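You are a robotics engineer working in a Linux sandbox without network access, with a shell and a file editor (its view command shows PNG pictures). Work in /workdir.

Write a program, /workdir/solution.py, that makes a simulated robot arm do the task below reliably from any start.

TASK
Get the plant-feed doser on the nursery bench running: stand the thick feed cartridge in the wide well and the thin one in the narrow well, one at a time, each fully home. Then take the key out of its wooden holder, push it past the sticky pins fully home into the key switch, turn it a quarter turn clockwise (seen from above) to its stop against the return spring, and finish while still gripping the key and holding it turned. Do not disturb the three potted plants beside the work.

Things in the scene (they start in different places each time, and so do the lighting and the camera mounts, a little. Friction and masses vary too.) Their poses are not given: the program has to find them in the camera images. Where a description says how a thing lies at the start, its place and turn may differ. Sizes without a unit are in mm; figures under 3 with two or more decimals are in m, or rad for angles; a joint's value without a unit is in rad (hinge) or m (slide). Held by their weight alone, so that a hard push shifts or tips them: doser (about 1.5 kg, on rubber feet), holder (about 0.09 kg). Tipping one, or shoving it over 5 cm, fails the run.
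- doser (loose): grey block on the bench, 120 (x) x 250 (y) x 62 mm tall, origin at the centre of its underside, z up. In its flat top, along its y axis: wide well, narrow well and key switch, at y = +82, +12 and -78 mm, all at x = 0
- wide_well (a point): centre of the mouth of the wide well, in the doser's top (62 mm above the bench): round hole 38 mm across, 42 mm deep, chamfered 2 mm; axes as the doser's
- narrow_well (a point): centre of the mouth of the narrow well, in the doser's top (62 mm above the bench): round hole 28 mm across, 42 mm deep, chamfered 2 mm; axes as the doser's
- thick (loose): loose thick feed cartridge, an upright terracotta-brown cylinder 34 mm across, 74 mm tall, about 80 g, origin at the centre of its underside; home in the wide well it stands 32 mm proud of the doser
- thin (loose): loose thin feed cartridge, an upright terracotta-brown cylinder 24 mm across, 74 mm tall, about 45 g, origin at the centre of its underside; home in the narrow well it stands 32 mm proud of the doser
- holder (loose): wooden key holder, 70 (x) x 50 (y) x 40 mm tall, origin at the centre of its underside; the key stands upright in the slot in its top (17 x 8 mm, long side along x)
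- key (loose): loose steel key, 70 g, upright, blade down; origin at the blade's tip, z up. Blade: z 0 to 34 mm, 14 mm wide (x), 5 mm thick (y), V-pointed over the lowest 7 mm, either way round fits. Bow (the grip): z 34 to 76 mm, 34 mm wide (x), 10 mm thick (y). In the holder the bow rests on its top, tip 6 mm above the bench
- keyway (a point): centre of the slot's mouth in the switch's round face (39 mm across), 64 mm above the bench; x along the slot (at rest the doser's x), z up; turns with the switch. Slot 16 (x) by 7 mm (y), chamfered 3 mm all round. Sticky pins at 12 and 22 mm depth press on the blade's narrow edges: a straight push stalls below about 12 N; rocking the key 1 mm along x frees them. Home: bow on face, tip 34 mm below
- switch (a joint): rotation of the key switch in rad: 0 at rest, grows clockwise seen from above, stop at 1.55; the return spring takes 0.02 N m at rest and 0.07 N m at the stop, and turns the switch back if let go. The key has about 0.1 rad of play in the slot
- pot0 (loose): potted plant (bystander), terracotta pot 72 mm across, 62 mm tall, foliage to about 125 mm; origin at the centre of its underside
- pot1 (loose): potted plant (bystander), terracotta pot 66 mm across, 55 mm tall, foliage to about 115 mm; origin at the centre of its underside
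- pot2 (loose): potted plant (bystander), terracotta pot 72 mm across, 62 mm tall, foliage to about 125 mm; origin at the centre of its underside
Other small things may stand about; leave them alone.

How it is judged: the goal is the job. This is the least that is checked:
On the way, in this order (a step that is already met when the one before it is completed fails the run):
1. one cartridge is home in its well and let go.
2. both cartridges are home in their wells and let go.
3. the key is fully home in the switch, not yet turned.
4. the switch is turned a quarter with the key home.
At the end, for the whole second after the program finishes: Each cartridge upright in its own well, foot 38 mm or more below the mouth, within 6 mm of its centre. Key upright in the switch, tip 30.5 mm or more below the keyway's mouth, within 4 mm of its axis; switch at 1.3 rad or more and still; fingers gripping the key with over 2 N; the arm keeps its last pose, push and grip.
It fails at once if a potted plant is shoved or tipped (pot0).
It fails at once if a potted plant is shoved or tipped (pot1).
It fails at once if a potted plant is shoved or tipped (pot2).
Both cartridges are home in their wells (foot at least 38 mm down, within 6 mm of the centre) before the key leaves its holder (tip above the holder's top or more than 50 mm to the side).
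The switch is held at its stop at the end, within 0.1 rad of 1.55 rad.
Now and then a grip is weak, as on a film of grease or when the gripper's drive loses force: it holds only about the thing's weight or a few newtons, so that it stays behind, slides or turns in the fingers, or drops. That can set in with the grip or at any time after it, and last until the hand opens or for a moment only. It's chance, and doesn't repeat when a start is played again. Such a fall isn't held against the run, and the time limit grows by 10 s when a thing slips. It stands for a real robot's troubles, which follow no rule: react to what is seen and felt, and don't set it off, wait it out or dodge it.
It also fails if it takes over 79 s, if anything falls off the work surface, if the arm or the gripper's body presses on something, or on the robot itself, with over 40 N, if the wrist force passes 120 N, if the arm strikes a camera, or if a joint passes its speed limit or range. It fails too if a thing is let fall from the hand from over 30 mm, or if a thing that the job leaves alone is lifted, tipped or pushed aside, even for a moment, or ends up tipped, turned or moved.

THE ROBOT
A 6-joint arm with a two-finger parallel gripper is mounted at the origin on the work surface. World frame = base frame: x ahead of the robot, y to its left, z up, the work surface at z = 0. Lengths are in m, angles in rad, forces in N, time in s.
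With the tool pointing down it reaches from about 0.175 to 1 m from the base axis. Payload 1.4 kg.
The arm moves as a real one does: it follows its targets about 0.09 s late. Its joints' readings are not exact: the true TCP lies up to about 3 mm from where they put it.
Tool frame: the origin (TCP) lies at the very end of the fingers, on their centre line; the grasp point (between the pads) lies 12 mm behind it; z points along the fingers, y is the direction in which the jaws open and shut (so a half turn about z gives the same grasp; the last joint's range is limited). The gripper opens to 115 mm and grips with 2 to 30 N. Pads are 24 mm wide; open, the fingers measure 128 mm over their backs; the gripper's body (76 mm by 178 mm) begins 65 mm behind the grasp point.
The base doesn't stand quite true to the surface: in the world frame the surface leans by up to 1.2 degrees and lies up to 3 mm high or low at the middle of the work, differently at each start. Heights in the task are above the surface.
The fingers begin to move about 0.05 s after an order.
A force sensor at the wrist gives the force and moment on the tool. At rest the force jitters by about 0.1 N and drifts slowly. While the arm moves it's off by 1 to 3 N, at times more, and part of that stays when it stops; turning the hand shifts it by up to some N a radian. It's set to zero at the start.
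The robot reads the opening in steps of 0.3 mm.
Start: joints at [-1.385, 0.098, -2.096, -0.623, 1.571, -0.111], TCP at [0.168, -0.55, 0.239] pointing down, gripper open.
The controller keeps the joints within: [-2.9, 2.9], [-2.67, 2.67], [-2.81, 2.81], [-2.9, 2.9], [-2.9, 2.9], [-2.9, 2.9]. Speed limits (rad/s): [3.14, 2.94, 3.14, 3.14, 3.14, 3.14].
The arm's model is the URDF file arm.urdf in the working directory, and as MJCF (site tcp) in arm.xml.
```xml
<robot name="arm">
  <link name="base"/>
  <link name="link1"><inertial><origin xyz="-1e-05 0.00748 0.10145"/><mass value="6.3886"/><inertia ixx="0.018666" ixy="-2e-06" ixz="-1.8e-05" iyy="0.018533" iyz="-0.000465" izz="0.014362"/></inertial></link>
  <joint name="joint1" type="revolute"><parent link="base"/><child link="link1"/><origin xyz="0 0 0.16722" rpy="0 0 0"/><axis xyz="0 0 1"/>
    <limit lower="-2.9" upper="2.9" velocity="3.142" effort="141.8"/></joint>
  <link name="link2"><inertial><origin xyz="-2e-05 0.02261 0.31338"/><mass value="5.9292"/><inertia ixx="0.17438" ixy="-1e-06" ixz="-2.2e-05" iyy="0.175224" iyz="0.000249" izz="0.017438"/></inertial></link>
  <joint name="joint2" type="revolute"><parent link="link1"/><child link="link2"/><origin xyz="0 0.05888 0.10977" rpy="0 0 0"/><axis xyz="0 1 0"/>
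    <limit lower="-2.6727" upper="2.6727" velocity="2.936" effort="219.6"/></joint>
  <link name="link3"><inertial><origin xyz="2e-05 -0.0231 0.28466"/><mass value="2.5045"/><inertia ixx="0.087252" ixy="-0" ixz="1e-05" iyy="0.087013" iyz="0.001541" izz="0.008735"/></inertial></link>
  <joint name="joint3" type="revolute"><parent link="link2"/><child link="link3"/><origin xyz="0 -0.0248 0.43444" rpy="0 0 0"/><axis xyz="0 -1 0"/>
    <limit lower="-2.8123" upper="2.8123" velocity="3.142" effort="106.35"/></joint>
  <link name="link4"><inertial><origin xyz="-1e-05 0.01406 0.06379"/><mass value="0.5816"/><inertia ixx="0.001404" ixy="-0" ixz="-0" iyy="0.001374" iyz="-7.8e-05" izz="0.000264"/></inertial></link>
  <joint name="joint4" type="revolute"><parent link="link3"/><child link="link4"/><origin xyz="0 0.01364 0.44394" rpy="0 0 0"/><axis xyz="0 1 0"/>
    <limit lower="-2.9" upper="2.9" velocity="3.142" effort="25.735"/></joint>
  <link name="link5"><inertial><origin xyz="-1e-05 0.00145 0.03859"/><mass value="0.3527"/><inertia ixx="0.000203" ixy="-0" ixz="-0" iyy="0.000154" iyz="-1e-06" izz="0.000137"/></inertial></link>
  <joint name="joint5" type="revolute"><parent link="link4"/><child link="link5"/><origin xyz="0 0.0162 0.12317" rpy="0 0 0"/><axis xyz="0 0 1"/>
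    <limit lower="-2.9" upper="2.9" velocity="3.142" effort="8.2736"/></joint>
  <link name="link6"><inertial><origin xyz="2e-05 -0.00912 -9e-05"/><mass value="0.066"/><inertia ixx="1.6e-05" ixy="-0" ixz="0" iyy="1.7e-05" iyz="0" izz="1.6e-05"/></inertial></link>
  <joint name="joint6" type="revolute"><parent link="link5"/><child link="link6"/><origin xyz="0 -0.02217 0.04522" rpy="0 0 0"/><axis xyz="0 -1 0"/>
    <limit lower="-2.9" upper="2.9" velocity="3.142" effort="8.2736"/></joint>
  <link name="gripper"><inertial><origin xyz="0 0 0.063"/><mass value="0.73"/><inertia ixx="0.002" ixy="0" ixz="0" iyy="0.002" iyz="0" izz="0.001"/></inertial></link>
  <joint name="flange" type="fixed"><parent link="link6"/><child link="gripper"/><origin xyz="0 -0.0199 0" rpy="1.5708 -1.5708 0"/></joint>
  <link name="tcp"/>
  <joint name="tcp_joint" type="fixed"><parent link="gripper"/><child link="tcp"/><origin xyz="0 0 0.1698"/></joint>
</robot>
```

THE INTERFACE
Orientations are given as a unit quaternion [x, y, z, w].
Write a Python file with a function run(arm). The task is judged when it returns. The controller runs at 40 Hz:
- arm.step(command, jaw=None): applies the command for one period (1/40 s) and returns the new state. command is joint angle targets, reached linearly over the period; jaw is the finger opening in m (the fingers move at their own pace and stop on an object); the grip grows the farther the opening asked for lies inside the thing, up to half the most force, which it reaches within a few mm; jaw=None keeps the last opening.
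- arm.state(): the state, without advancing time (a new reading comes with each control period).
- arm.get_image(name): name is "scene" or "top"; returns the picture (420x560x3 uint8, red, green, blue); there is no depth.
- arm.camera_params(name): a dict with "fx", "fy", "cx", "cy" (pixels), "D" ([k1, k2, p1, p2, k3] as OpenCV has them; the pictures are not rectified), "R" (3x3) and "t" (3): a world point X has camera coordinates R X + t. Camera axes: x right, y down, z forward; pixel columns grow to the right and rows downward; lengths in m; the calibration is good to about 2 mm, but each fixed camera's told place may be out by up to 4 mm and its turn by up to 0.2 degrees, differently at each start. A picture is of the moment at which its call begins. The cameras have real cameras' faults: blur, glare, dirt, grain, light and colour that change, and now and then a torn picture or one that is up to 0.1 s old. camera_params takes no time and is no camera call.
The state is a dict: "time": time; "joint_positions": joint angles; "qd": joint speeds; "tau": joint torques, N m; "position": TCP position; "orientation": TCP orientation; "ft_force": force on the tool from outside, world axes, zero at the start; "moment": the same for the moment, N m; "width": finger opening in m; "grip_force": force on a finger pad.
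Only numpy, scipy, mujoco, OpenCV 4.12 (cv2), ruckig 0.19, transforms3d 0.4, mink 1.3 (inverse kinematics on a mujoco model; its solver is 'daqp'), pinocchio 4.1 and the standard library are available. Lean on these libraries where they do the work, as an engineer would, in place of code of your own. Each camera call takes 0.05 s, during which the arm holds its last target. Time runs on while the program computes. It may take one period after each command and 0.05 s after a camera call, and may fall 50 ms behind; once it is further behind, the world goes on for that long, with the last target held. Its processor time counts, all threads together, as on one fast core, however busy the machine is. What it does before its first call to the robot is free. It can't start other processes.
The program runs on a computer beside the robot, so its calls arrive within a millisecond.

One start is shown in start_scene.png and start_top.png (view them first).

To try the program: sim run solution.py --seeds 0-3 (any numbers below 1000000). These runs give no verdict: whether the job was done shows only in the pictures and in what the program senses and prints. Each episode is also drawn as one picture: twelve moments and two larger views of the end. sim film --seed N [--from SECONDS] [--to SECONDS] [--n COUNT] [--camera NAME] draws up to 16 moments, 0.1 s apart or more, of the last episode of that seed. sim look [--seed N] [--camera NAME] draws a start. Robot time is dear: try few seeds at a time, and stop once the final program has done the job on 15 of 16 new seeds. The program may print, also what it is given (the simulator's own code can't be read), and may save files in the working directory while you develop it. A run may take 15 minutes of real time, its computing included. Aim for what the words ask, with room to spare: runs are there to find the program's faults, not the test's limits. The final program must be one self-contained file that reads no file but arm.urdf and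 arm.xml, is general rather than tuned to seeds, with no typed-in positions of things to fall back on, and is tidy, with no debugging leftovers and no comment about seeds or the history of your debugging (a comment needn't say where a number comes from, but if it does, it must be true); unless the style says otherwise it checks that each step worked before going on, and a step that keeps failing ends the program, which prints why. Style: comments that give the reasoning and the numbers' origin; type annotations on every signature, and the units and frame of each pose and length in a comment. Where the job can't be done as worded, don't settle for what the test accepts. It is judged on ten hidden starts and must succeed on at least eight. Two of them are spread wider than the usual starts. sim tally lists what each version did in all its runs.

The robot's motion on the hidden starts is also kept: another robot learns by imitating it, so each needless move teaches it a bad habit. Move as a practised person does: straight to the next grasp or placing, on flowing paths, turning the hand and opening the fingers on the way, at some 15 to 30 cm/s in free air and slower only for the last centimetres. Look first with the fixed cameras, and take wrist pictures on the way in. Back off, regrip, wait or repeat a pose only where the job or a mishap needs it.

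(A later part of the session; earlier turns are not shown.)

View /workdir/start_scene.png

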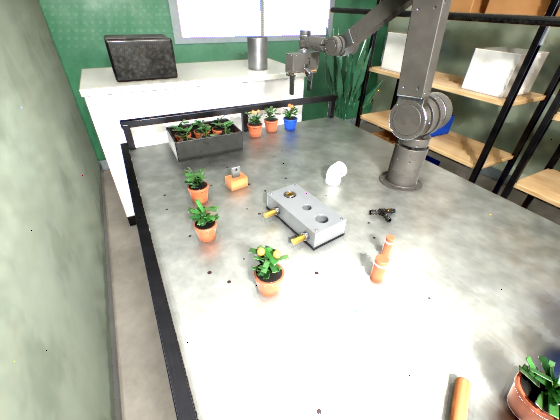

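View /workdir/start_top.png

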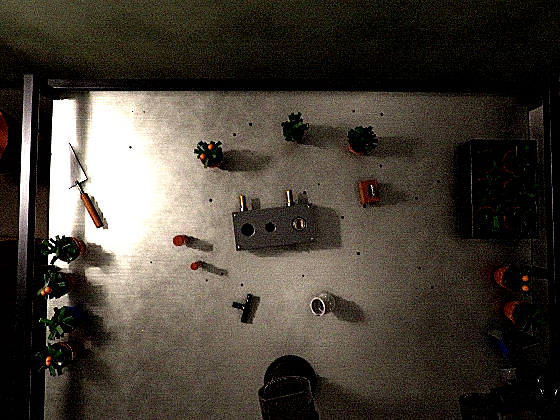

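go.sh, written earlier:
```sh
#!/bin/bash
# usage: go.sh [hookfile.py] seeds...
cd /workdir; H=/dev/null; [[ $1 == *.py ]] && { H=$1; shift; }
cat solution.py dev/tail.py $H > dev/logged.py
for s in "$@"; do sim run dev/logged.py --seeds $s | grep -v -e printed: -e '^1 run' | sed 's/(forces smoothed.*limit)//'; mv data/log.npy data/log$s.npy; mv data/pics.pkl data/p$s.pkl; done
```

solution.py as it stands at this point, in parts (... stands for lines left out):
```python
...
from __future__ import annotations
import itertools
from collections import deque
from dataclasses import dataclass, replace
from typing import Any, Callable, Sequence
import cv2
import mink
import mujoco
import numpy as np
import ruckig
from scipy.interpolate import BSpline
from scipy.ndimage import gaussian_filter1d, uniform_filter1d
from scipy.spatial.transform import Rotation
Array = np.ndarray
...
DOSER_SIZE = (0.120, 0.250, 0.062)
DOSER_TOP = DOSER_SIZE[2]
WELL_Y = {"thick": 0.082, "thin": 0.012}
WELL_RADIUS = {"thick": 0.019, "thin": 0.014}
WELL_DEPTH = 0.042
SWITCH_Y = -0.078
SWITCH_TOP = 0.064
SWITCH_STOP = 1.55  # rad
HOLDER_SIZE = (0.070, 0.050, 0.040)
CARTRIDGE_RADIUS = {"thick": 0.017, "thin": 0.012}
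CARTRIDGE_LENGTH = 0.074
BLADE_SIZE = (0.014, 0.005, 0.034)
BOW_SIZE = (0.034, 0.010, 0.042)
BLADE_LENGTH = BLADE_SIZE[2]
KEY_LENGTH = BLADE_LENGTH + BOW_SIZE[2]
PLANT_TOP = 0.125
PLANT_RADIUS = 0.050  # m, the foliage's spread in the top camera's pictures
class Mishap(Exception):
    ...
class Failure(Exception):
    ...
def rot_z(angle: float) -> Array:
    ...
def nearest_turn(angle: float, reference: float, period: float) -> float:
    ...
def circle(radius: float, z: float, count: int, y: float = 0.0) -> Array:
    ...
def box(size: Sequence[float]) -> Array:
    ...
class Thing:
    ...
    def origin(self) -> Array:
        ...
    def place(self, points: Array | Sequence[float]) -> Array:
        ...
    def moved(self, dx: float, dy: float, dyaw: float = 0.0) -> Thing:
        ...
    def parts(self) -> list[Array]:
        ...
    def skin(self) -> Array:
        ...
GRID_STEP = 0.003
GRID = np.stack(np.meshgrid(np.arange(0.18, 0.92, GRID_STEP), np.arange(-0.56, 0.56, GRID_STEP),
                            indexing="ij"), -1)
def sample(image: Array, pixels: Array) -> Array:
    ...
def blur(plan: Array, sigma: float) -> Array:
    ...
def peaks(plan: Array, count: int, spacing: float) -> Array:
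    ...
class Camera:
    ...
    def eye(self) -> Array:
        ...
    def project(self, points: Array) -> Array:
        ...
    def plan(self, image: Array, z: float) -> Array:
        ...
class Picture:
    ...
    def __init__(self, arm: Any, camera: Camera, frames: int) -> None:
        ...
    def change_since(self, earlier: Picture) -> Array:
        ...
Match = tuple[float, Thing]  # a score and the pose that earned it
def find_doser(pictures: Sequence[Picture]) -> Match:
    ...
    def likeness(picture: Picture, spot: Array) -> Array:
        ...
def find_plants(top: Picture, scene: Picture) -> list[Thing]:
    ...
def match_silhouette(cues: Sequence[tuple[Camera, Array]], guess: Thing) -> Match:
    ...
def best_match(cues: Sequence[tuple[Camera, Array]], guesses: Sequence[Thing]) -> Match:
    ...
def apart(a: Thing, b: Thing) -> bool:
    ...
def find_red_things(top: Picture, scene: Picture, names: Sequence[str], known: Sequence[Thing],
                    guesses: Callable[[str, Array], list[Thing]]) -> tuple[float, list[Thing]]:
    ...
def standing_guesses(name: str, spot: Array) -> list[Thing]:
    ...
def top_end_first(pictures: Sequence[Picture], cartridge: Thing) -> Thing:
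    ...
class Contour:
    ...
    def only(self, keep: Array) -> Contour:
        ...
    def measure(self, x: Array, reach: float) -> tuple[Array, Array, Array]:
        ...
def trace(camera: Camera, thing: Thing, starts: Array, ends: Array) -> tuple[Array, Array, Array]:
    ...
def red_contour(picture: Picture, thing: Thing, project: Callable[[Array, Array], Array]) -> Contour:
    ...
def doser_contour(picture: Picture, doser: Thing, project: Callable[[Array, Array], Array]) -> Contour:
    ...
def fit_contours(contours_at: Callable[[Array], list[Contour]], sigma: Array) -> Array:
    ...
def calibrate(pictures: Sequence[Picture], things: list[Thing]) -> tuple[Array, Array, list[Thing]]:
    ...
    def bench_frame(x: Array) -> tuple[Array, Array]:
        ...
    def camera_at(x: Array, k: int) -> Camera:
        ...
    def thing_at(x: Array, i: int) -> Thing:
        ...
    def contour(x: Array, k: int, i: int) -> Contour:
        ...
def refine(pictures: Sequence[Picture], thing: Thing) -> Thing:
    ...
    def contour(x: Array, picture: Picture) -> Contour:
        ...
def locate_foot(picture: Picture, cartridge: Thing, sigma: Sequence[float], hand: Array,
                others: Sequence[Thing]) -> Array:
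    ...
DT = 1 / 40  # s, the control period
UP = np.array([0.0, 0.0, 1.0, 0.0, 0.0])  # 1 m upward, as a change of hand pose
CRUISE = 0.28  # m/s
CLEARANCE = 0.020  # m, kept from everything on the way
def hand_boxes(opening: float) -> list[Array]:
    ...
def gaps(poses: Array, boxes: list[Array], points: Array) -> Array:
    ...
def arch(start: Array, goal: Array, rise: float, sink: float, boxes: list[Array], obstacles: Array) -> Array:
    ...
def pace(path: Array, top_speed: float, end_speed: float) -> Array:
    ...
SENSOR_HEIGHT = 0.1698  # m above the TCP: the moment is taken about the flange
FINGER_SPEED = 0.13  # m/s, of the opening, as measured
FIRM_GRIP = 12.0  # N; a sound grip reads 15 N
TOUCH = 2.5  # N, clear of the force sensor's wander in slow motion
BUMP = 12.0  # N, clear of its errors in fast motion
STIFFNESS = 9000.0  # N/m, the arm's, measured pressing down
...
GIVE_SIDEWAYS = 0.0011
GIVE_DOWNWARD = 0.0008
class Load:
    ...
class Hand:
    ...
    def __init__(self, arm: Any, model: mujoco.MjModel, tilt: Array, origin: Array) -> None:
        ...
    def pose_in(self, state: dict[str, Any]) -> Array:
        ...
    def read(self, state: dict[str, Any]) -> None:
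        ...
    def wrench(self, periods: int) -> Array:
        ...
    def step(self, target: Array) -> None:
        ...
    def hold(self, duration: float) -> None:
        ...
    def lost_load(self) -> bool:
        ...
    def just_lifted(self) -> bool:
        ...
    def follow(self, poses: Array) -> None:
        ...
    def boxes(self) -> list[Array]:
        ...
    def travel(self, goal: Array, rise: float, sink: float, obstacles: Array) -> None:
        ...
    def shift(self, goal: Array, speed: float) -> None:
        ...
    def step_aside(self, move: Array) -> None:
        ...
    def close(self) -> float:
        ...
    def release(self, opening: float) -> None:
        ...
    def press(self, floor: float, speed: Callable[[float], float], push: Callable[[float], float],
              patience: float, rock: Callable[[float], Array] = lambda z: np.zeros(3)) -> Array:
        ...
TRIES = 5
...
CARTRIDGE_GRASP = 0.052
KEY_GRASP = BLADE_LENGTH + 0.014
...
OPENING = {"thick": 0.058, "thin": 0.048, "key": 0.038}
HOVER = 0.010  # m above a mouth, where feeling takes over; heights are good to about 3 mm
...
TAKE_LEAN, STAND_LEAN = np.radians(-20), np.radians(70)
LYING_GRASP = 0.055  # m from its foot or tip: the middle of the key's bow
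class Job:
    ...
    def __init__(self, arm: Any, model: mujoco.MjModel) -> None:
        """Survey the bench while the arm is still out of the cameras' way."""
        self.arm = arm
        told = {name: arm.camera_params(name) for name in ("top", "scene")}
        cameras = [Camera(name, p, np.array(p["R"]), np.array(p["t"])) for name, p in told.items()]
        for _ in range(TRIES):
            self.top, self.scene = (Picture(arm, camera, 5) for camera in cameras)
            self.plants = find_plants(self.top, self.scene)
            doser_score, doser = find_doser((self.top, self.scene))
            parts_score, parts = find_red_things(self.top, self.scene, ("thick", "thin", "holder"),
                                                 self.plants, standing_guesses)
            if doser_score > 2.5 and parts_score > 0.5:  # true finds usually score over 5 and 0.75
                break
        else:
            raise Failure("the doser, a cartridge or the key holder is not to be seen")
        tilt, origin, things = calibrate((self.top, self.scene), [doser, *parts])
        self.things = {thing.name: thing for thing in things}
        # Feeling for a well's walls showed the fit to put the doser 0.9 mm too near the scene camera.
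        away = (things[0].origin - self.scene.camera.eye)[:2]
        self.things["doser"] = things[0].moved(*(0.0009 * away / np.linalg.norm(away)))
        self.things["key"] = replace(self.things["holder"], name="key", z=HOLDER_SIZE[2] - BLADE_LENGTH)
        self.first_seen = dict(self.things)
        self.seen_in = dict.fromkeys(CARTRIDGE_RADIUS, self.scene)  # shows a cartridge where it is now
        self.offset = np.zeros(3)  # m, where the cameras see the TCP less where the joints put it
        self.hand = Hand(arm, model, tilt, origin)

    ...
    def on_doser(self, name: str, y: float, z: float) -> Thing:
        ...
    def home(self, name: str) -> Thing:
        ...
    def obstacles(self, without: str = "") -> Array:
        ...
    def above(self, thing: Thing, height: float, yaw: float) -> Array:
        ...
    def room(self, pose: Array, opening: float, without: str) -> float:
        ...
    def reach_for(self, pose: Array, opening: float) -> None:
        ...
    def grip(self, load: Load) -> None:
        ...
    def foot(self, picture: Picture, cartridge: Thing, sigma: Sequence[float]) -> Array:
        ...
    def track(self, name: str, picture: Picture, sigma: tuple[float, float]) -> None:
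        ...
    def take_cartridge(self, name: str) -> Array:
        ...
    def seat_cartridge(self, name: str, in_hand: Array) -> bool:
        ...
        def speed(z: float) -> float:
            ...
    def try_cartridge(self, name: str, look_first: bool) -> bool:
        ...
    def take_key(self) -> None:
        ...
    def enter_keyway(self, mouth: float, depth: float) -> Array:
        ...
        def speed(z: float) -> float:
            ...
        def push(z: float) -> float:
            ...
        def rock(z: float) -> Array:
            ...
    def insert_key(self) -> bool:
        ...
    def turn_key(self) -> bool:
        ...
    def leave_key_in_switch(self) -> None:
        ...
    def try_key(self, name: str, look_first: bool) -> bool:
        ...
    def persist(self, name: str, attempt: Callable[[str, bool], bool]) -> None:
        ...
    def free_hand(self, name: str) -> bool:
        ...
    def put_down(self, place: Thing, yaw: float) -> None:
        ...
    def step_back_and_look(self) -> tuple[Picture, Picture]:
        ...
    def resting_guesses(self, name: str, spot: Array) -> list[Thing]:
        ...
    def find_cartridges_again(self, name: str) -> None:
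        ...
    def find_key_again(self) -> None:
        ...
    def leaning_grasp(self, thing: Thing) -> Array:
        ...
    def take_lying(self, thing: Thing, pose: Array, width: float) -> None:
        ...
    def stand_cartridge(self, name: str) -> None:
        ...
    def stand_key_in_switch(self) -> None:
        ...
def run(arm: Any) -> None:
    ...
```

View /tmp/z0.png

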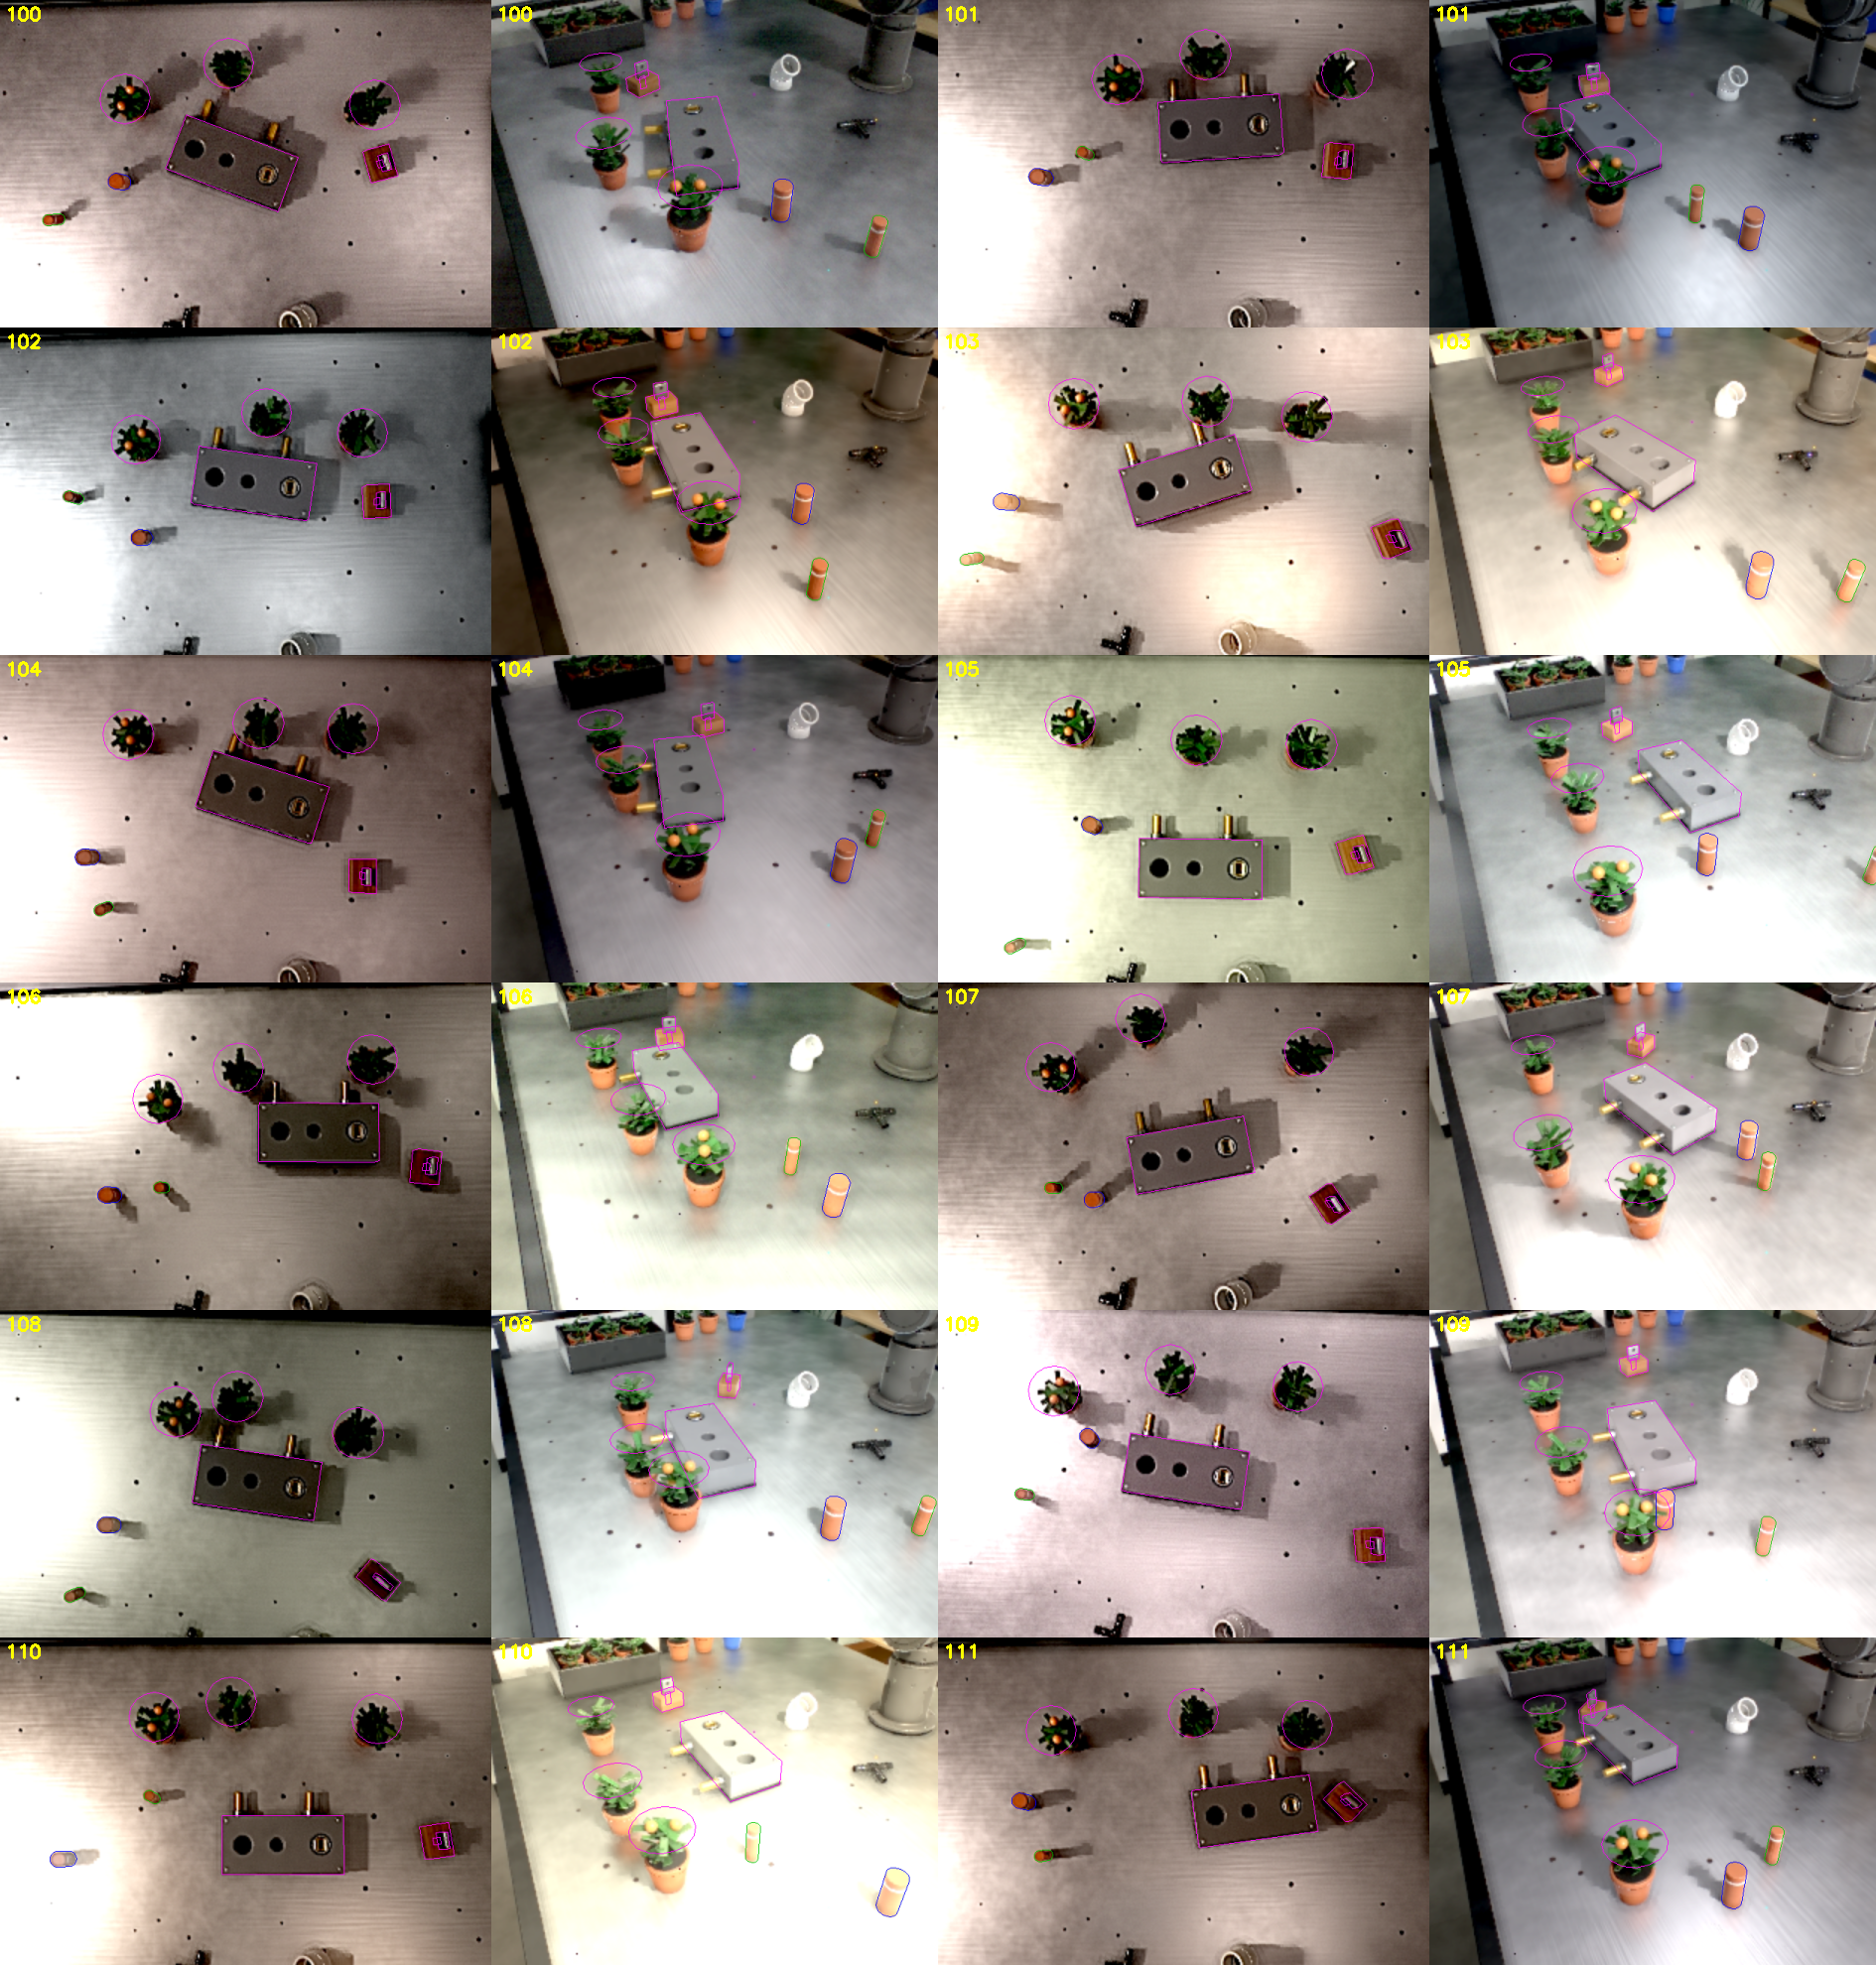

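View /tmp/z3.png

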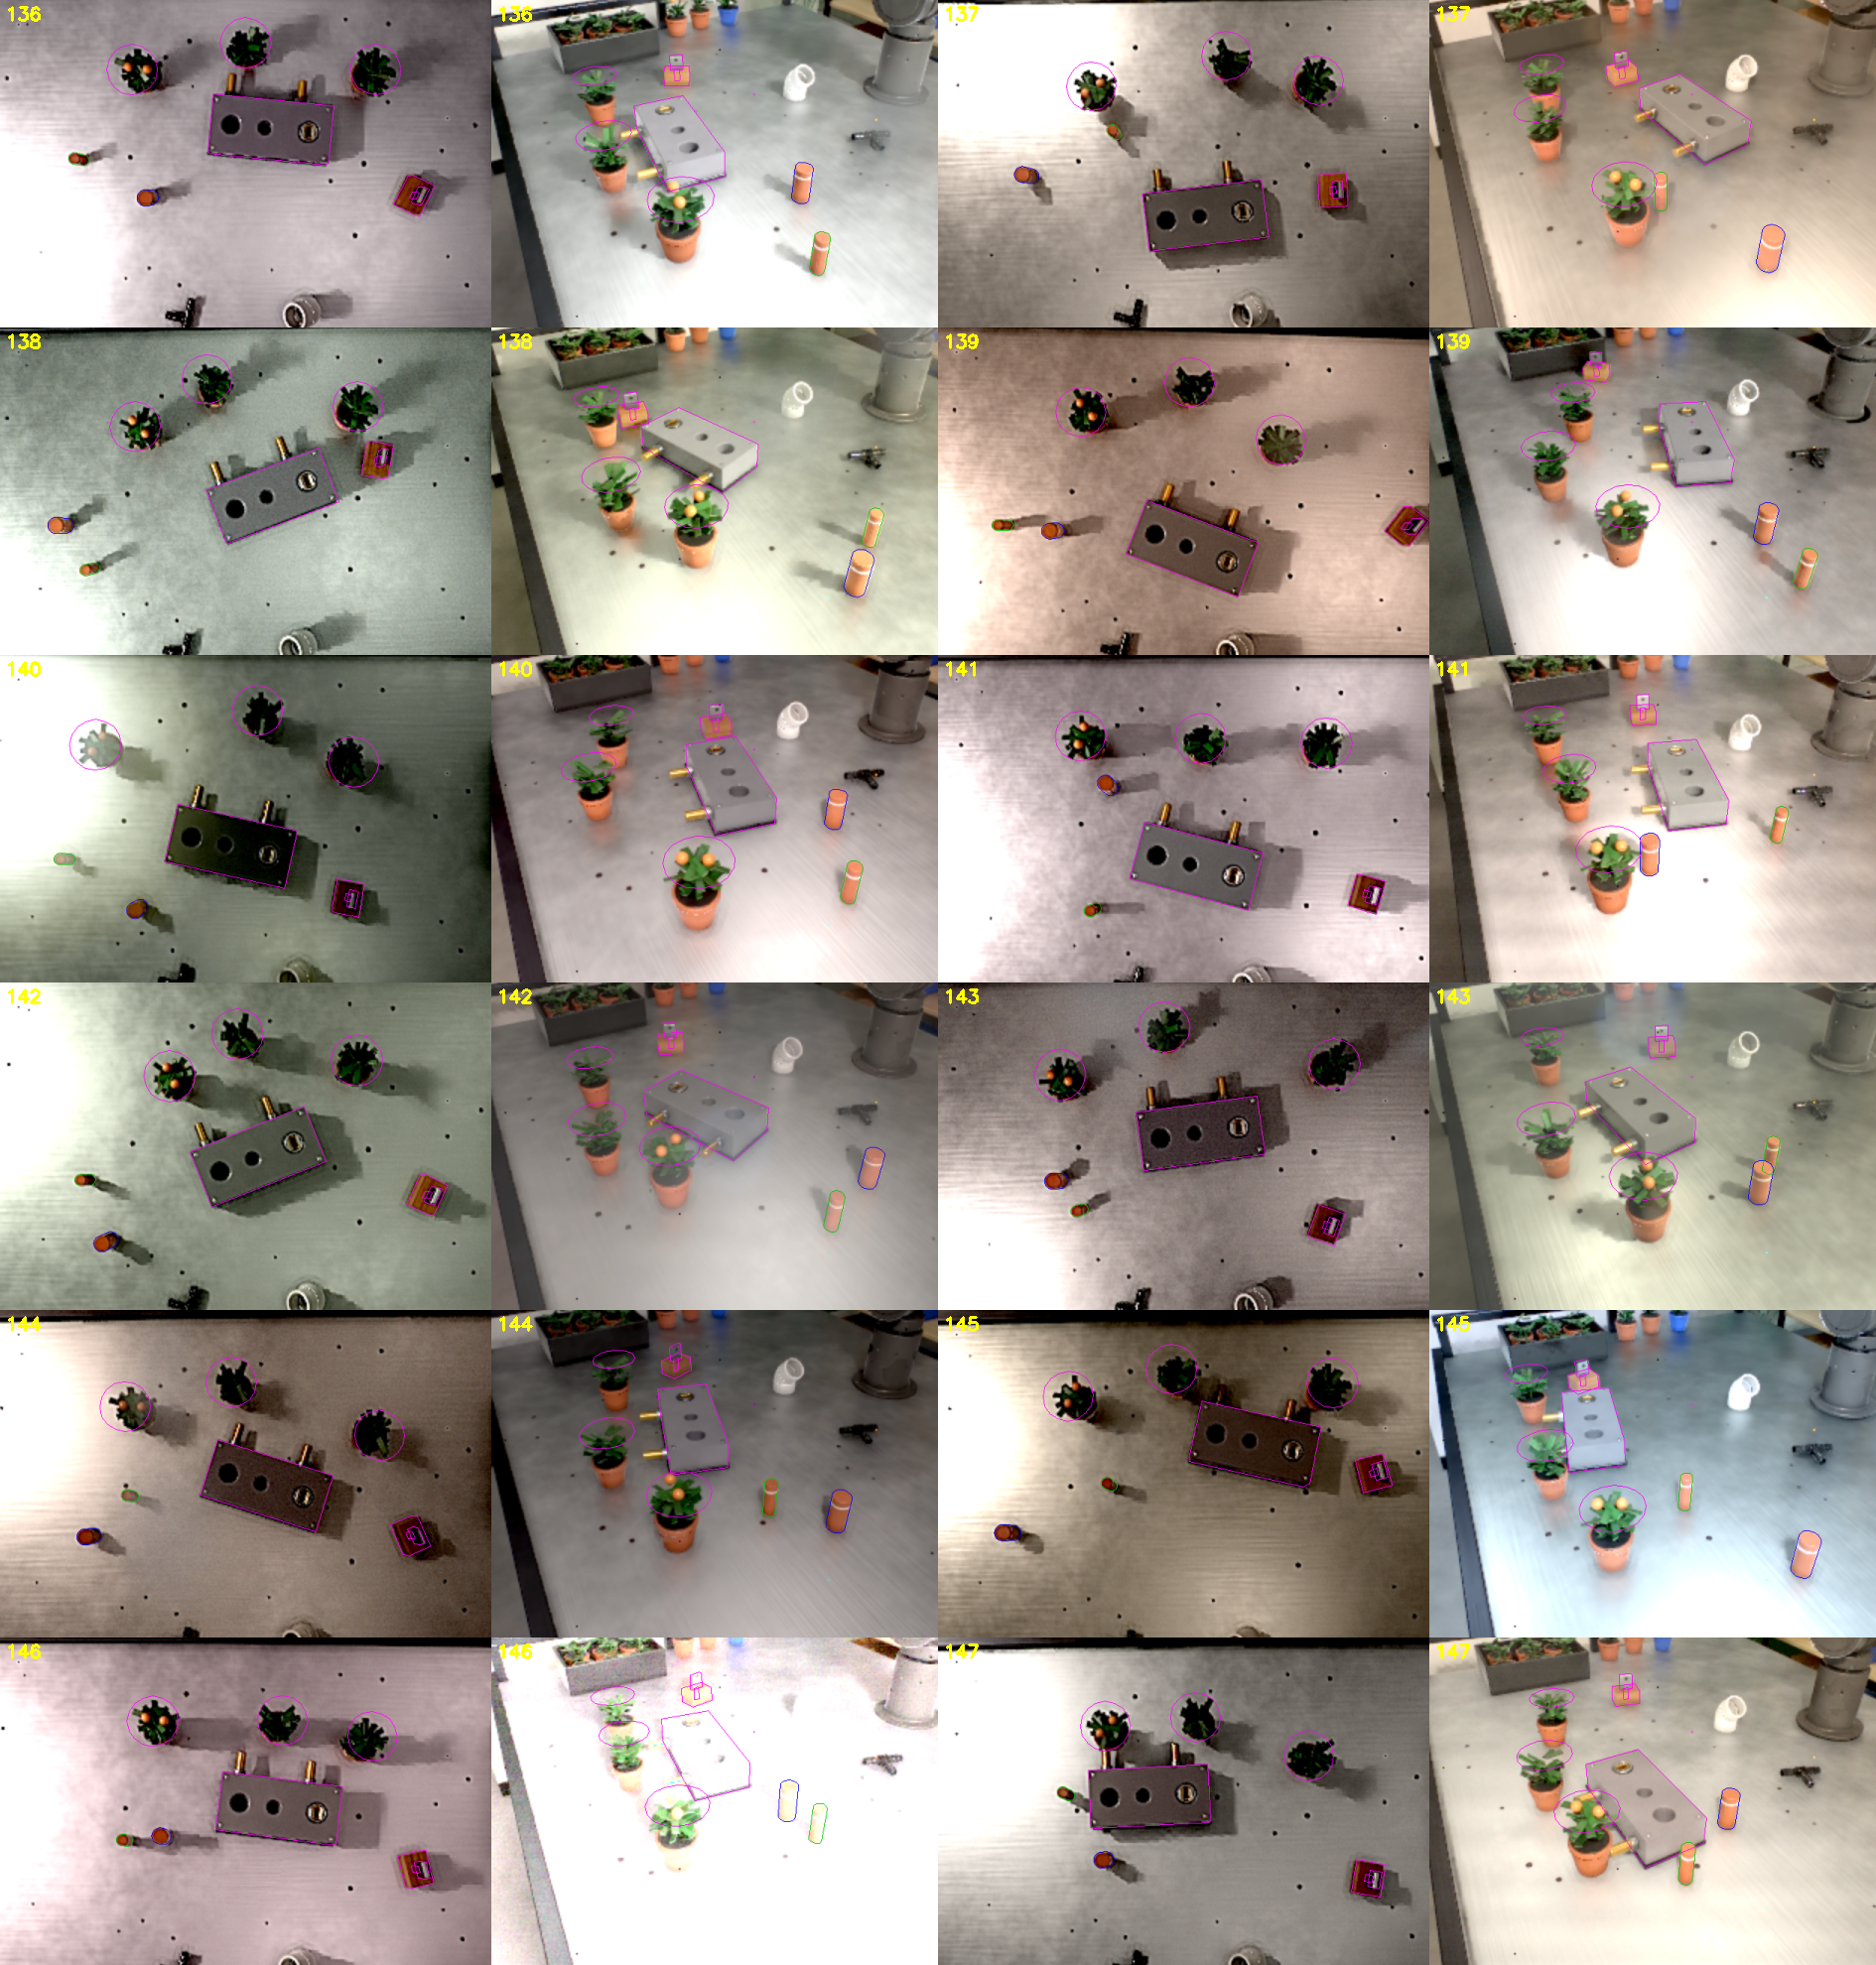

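```bash
cd /workdir; sed -i 's/if doser_score > 2.5 and parts_score > 0.5:  # true finds usually score over 5 and 0.75/if doser_score > 4 and parts_score > 0.5:  # true finds were seen to score over 6.9 and 0.65/' solution.py; dev/go.sh 146 122 109 147 111 110
```

```text
seed 146: ran (24.99 s, 0.34 s of it while the program computed)
  peaks : {'wrist_N': 25.6, 'joint_speed': 0.38}
    [8.24] press z 74.5 dxy [-0.  0.] F [-1.3 -0.5  6.4] maxlat 2.3 maxFz 8.5
    [14.17] press z 76.8 dxy [-0.1  0. ] F [-2.1  0.7  9.5] maxlat 2.7 maxFz 9.7
    [21.27] press z 73.1 dxy [-2.   0.3] F [-10.3   4.   25. ] maxlat 11.7 maxFz 24.6
    [23.69] Done: the key is held at the stop (hand turned 1.78 rad, 0.27 N m).
seed 146 drawn, picture: /workdir/pics/film_86_146.png
seed 122: ran (30.54 s, 0.47 s of it while the program computed)
  peaks : {'wrist_N': 17.49, 'joint_speed': 0.39}
    [9.28] press z 73.0 dxy [-0.1  0. ] F [-2.2  0.3  9.1] maxlat 2.2 maxFz 9.1
    [16.88] press z 65.9 dxy [0. 0.] F [0.2 0.4 1.5] maxlat 0.8 maxFz 1.4
    [26.79] press z 75.9 dxy [ 1.2 -0.2] F [-4.1  1.1 17.8] maxlat 5.2 maxFz 17.7
    [29.24] Done: the key is held at the stop (hand turned 1.79 rad, 0.30 N m).
seed 122 drawn, picture: /workdir/pics/film_87_122.png
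seed 109: ran (26.49 s, 0.39 s of it while the program computed)
  peaks : {'wrist_N': 25.32, 'joint_speed': 0.38}
    [8.74] press z 72.7 dxy [-0.1  0. ] F [-2.  -0.4 10.5] maxlat 2.0 maxFz 10.1
    [15.29] press z 72.0 dxy [-0.1  0. ] F [-1.8  0.3  9.9] maxlat 2.2 maxFz 10.0
    [22.77] press z 78.0 dxy [-1.2  1.7] F [-7.7  2.  25. ] maxlat 8.6 maxFz 25.0
    [25.19] Done: the key is held at the stop (hand turned 1.78 rad, 0.30 N m).
seed 109 drawn, picture: /workdir/pics/film_88_109.png
seed 147: ran (27.57 s, 0.42 s of it while the program computed)
  peaks : {'wrist_N': 17.37, 'joint_speed': 0.39}
    [8.28] press z 73.0 dxy [-0.1  0. ] F [-1.8 -0.3  9.5] maxlat 2.4 maxFz 9.1
    [13.53] press z 74.9 dxy [0. 0.] F [-0.6  0.   2.5] maxlat 1.2 maxFz 4.6
    [23.82] press z 77.5 dxy [1.7 0.2] F [-2.7  1.1 17.4] maxlat 5.0 maxFz 16.8
    [26.27] Done: the key is held at the stop (hand turned 1.79 rad, 0.32 N m).
seed 147 drawn, picture: /workdir/pics/film_89_147.png
seed 111: ran (27.07 s, 0.4 s of it while the program computed)
  peaks : {'wrist_N': 21.59, 'joint_speed': 0.38}
    [9.93] press z 72.4 dxy [0.3 0.4] F [-2.2  1.1 12.2] maxlat 2.6 maxFz 12.1
    [17.27] press z 72.1 dxy [1.5 1.3] F [-1.8  1.   9.1] maxlat 4.8 maxFz 10.1
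    [23.38] press z 77.5 dxy [-0.7  0.4] F [-4.1  3.8 20.4] maxlat 7.0 maxFz 20.5
    [25.77] Done: the key is held at the stop (hand turned 1.77 rad, 0.28 N m).
seed 111 drawn, picture: /workdir/pics/film_90_111.png
seed 110: ran (26.72 s, 0.38 s of it while the program computed)
  peaks : {'wrist_N': 25.62, 'joint_speed': 0.38}
    [10.00] press z 69.4 dxy [-0.1  0. ] F [-3.  -0.4 11.8] maxlat 3.7 maxFz 11.8
    [16.23] press z 69.5 dxy [-0.1  0. ] F [-2.7  0.3 12.2] maxlat 3.2 maxFz 13.1
    [23.00] press z 80.1 dxy [-0.2  0.3] F [-6.9  4.1 26.1] maxlat 8.6 maxFz 25.6
    [25.43] Done: the key is held at the stop (hand turned 1.78 rad, 0.30 N m).
seed 110 drawn, picture: /workdir/pics/film_91_110.png
```

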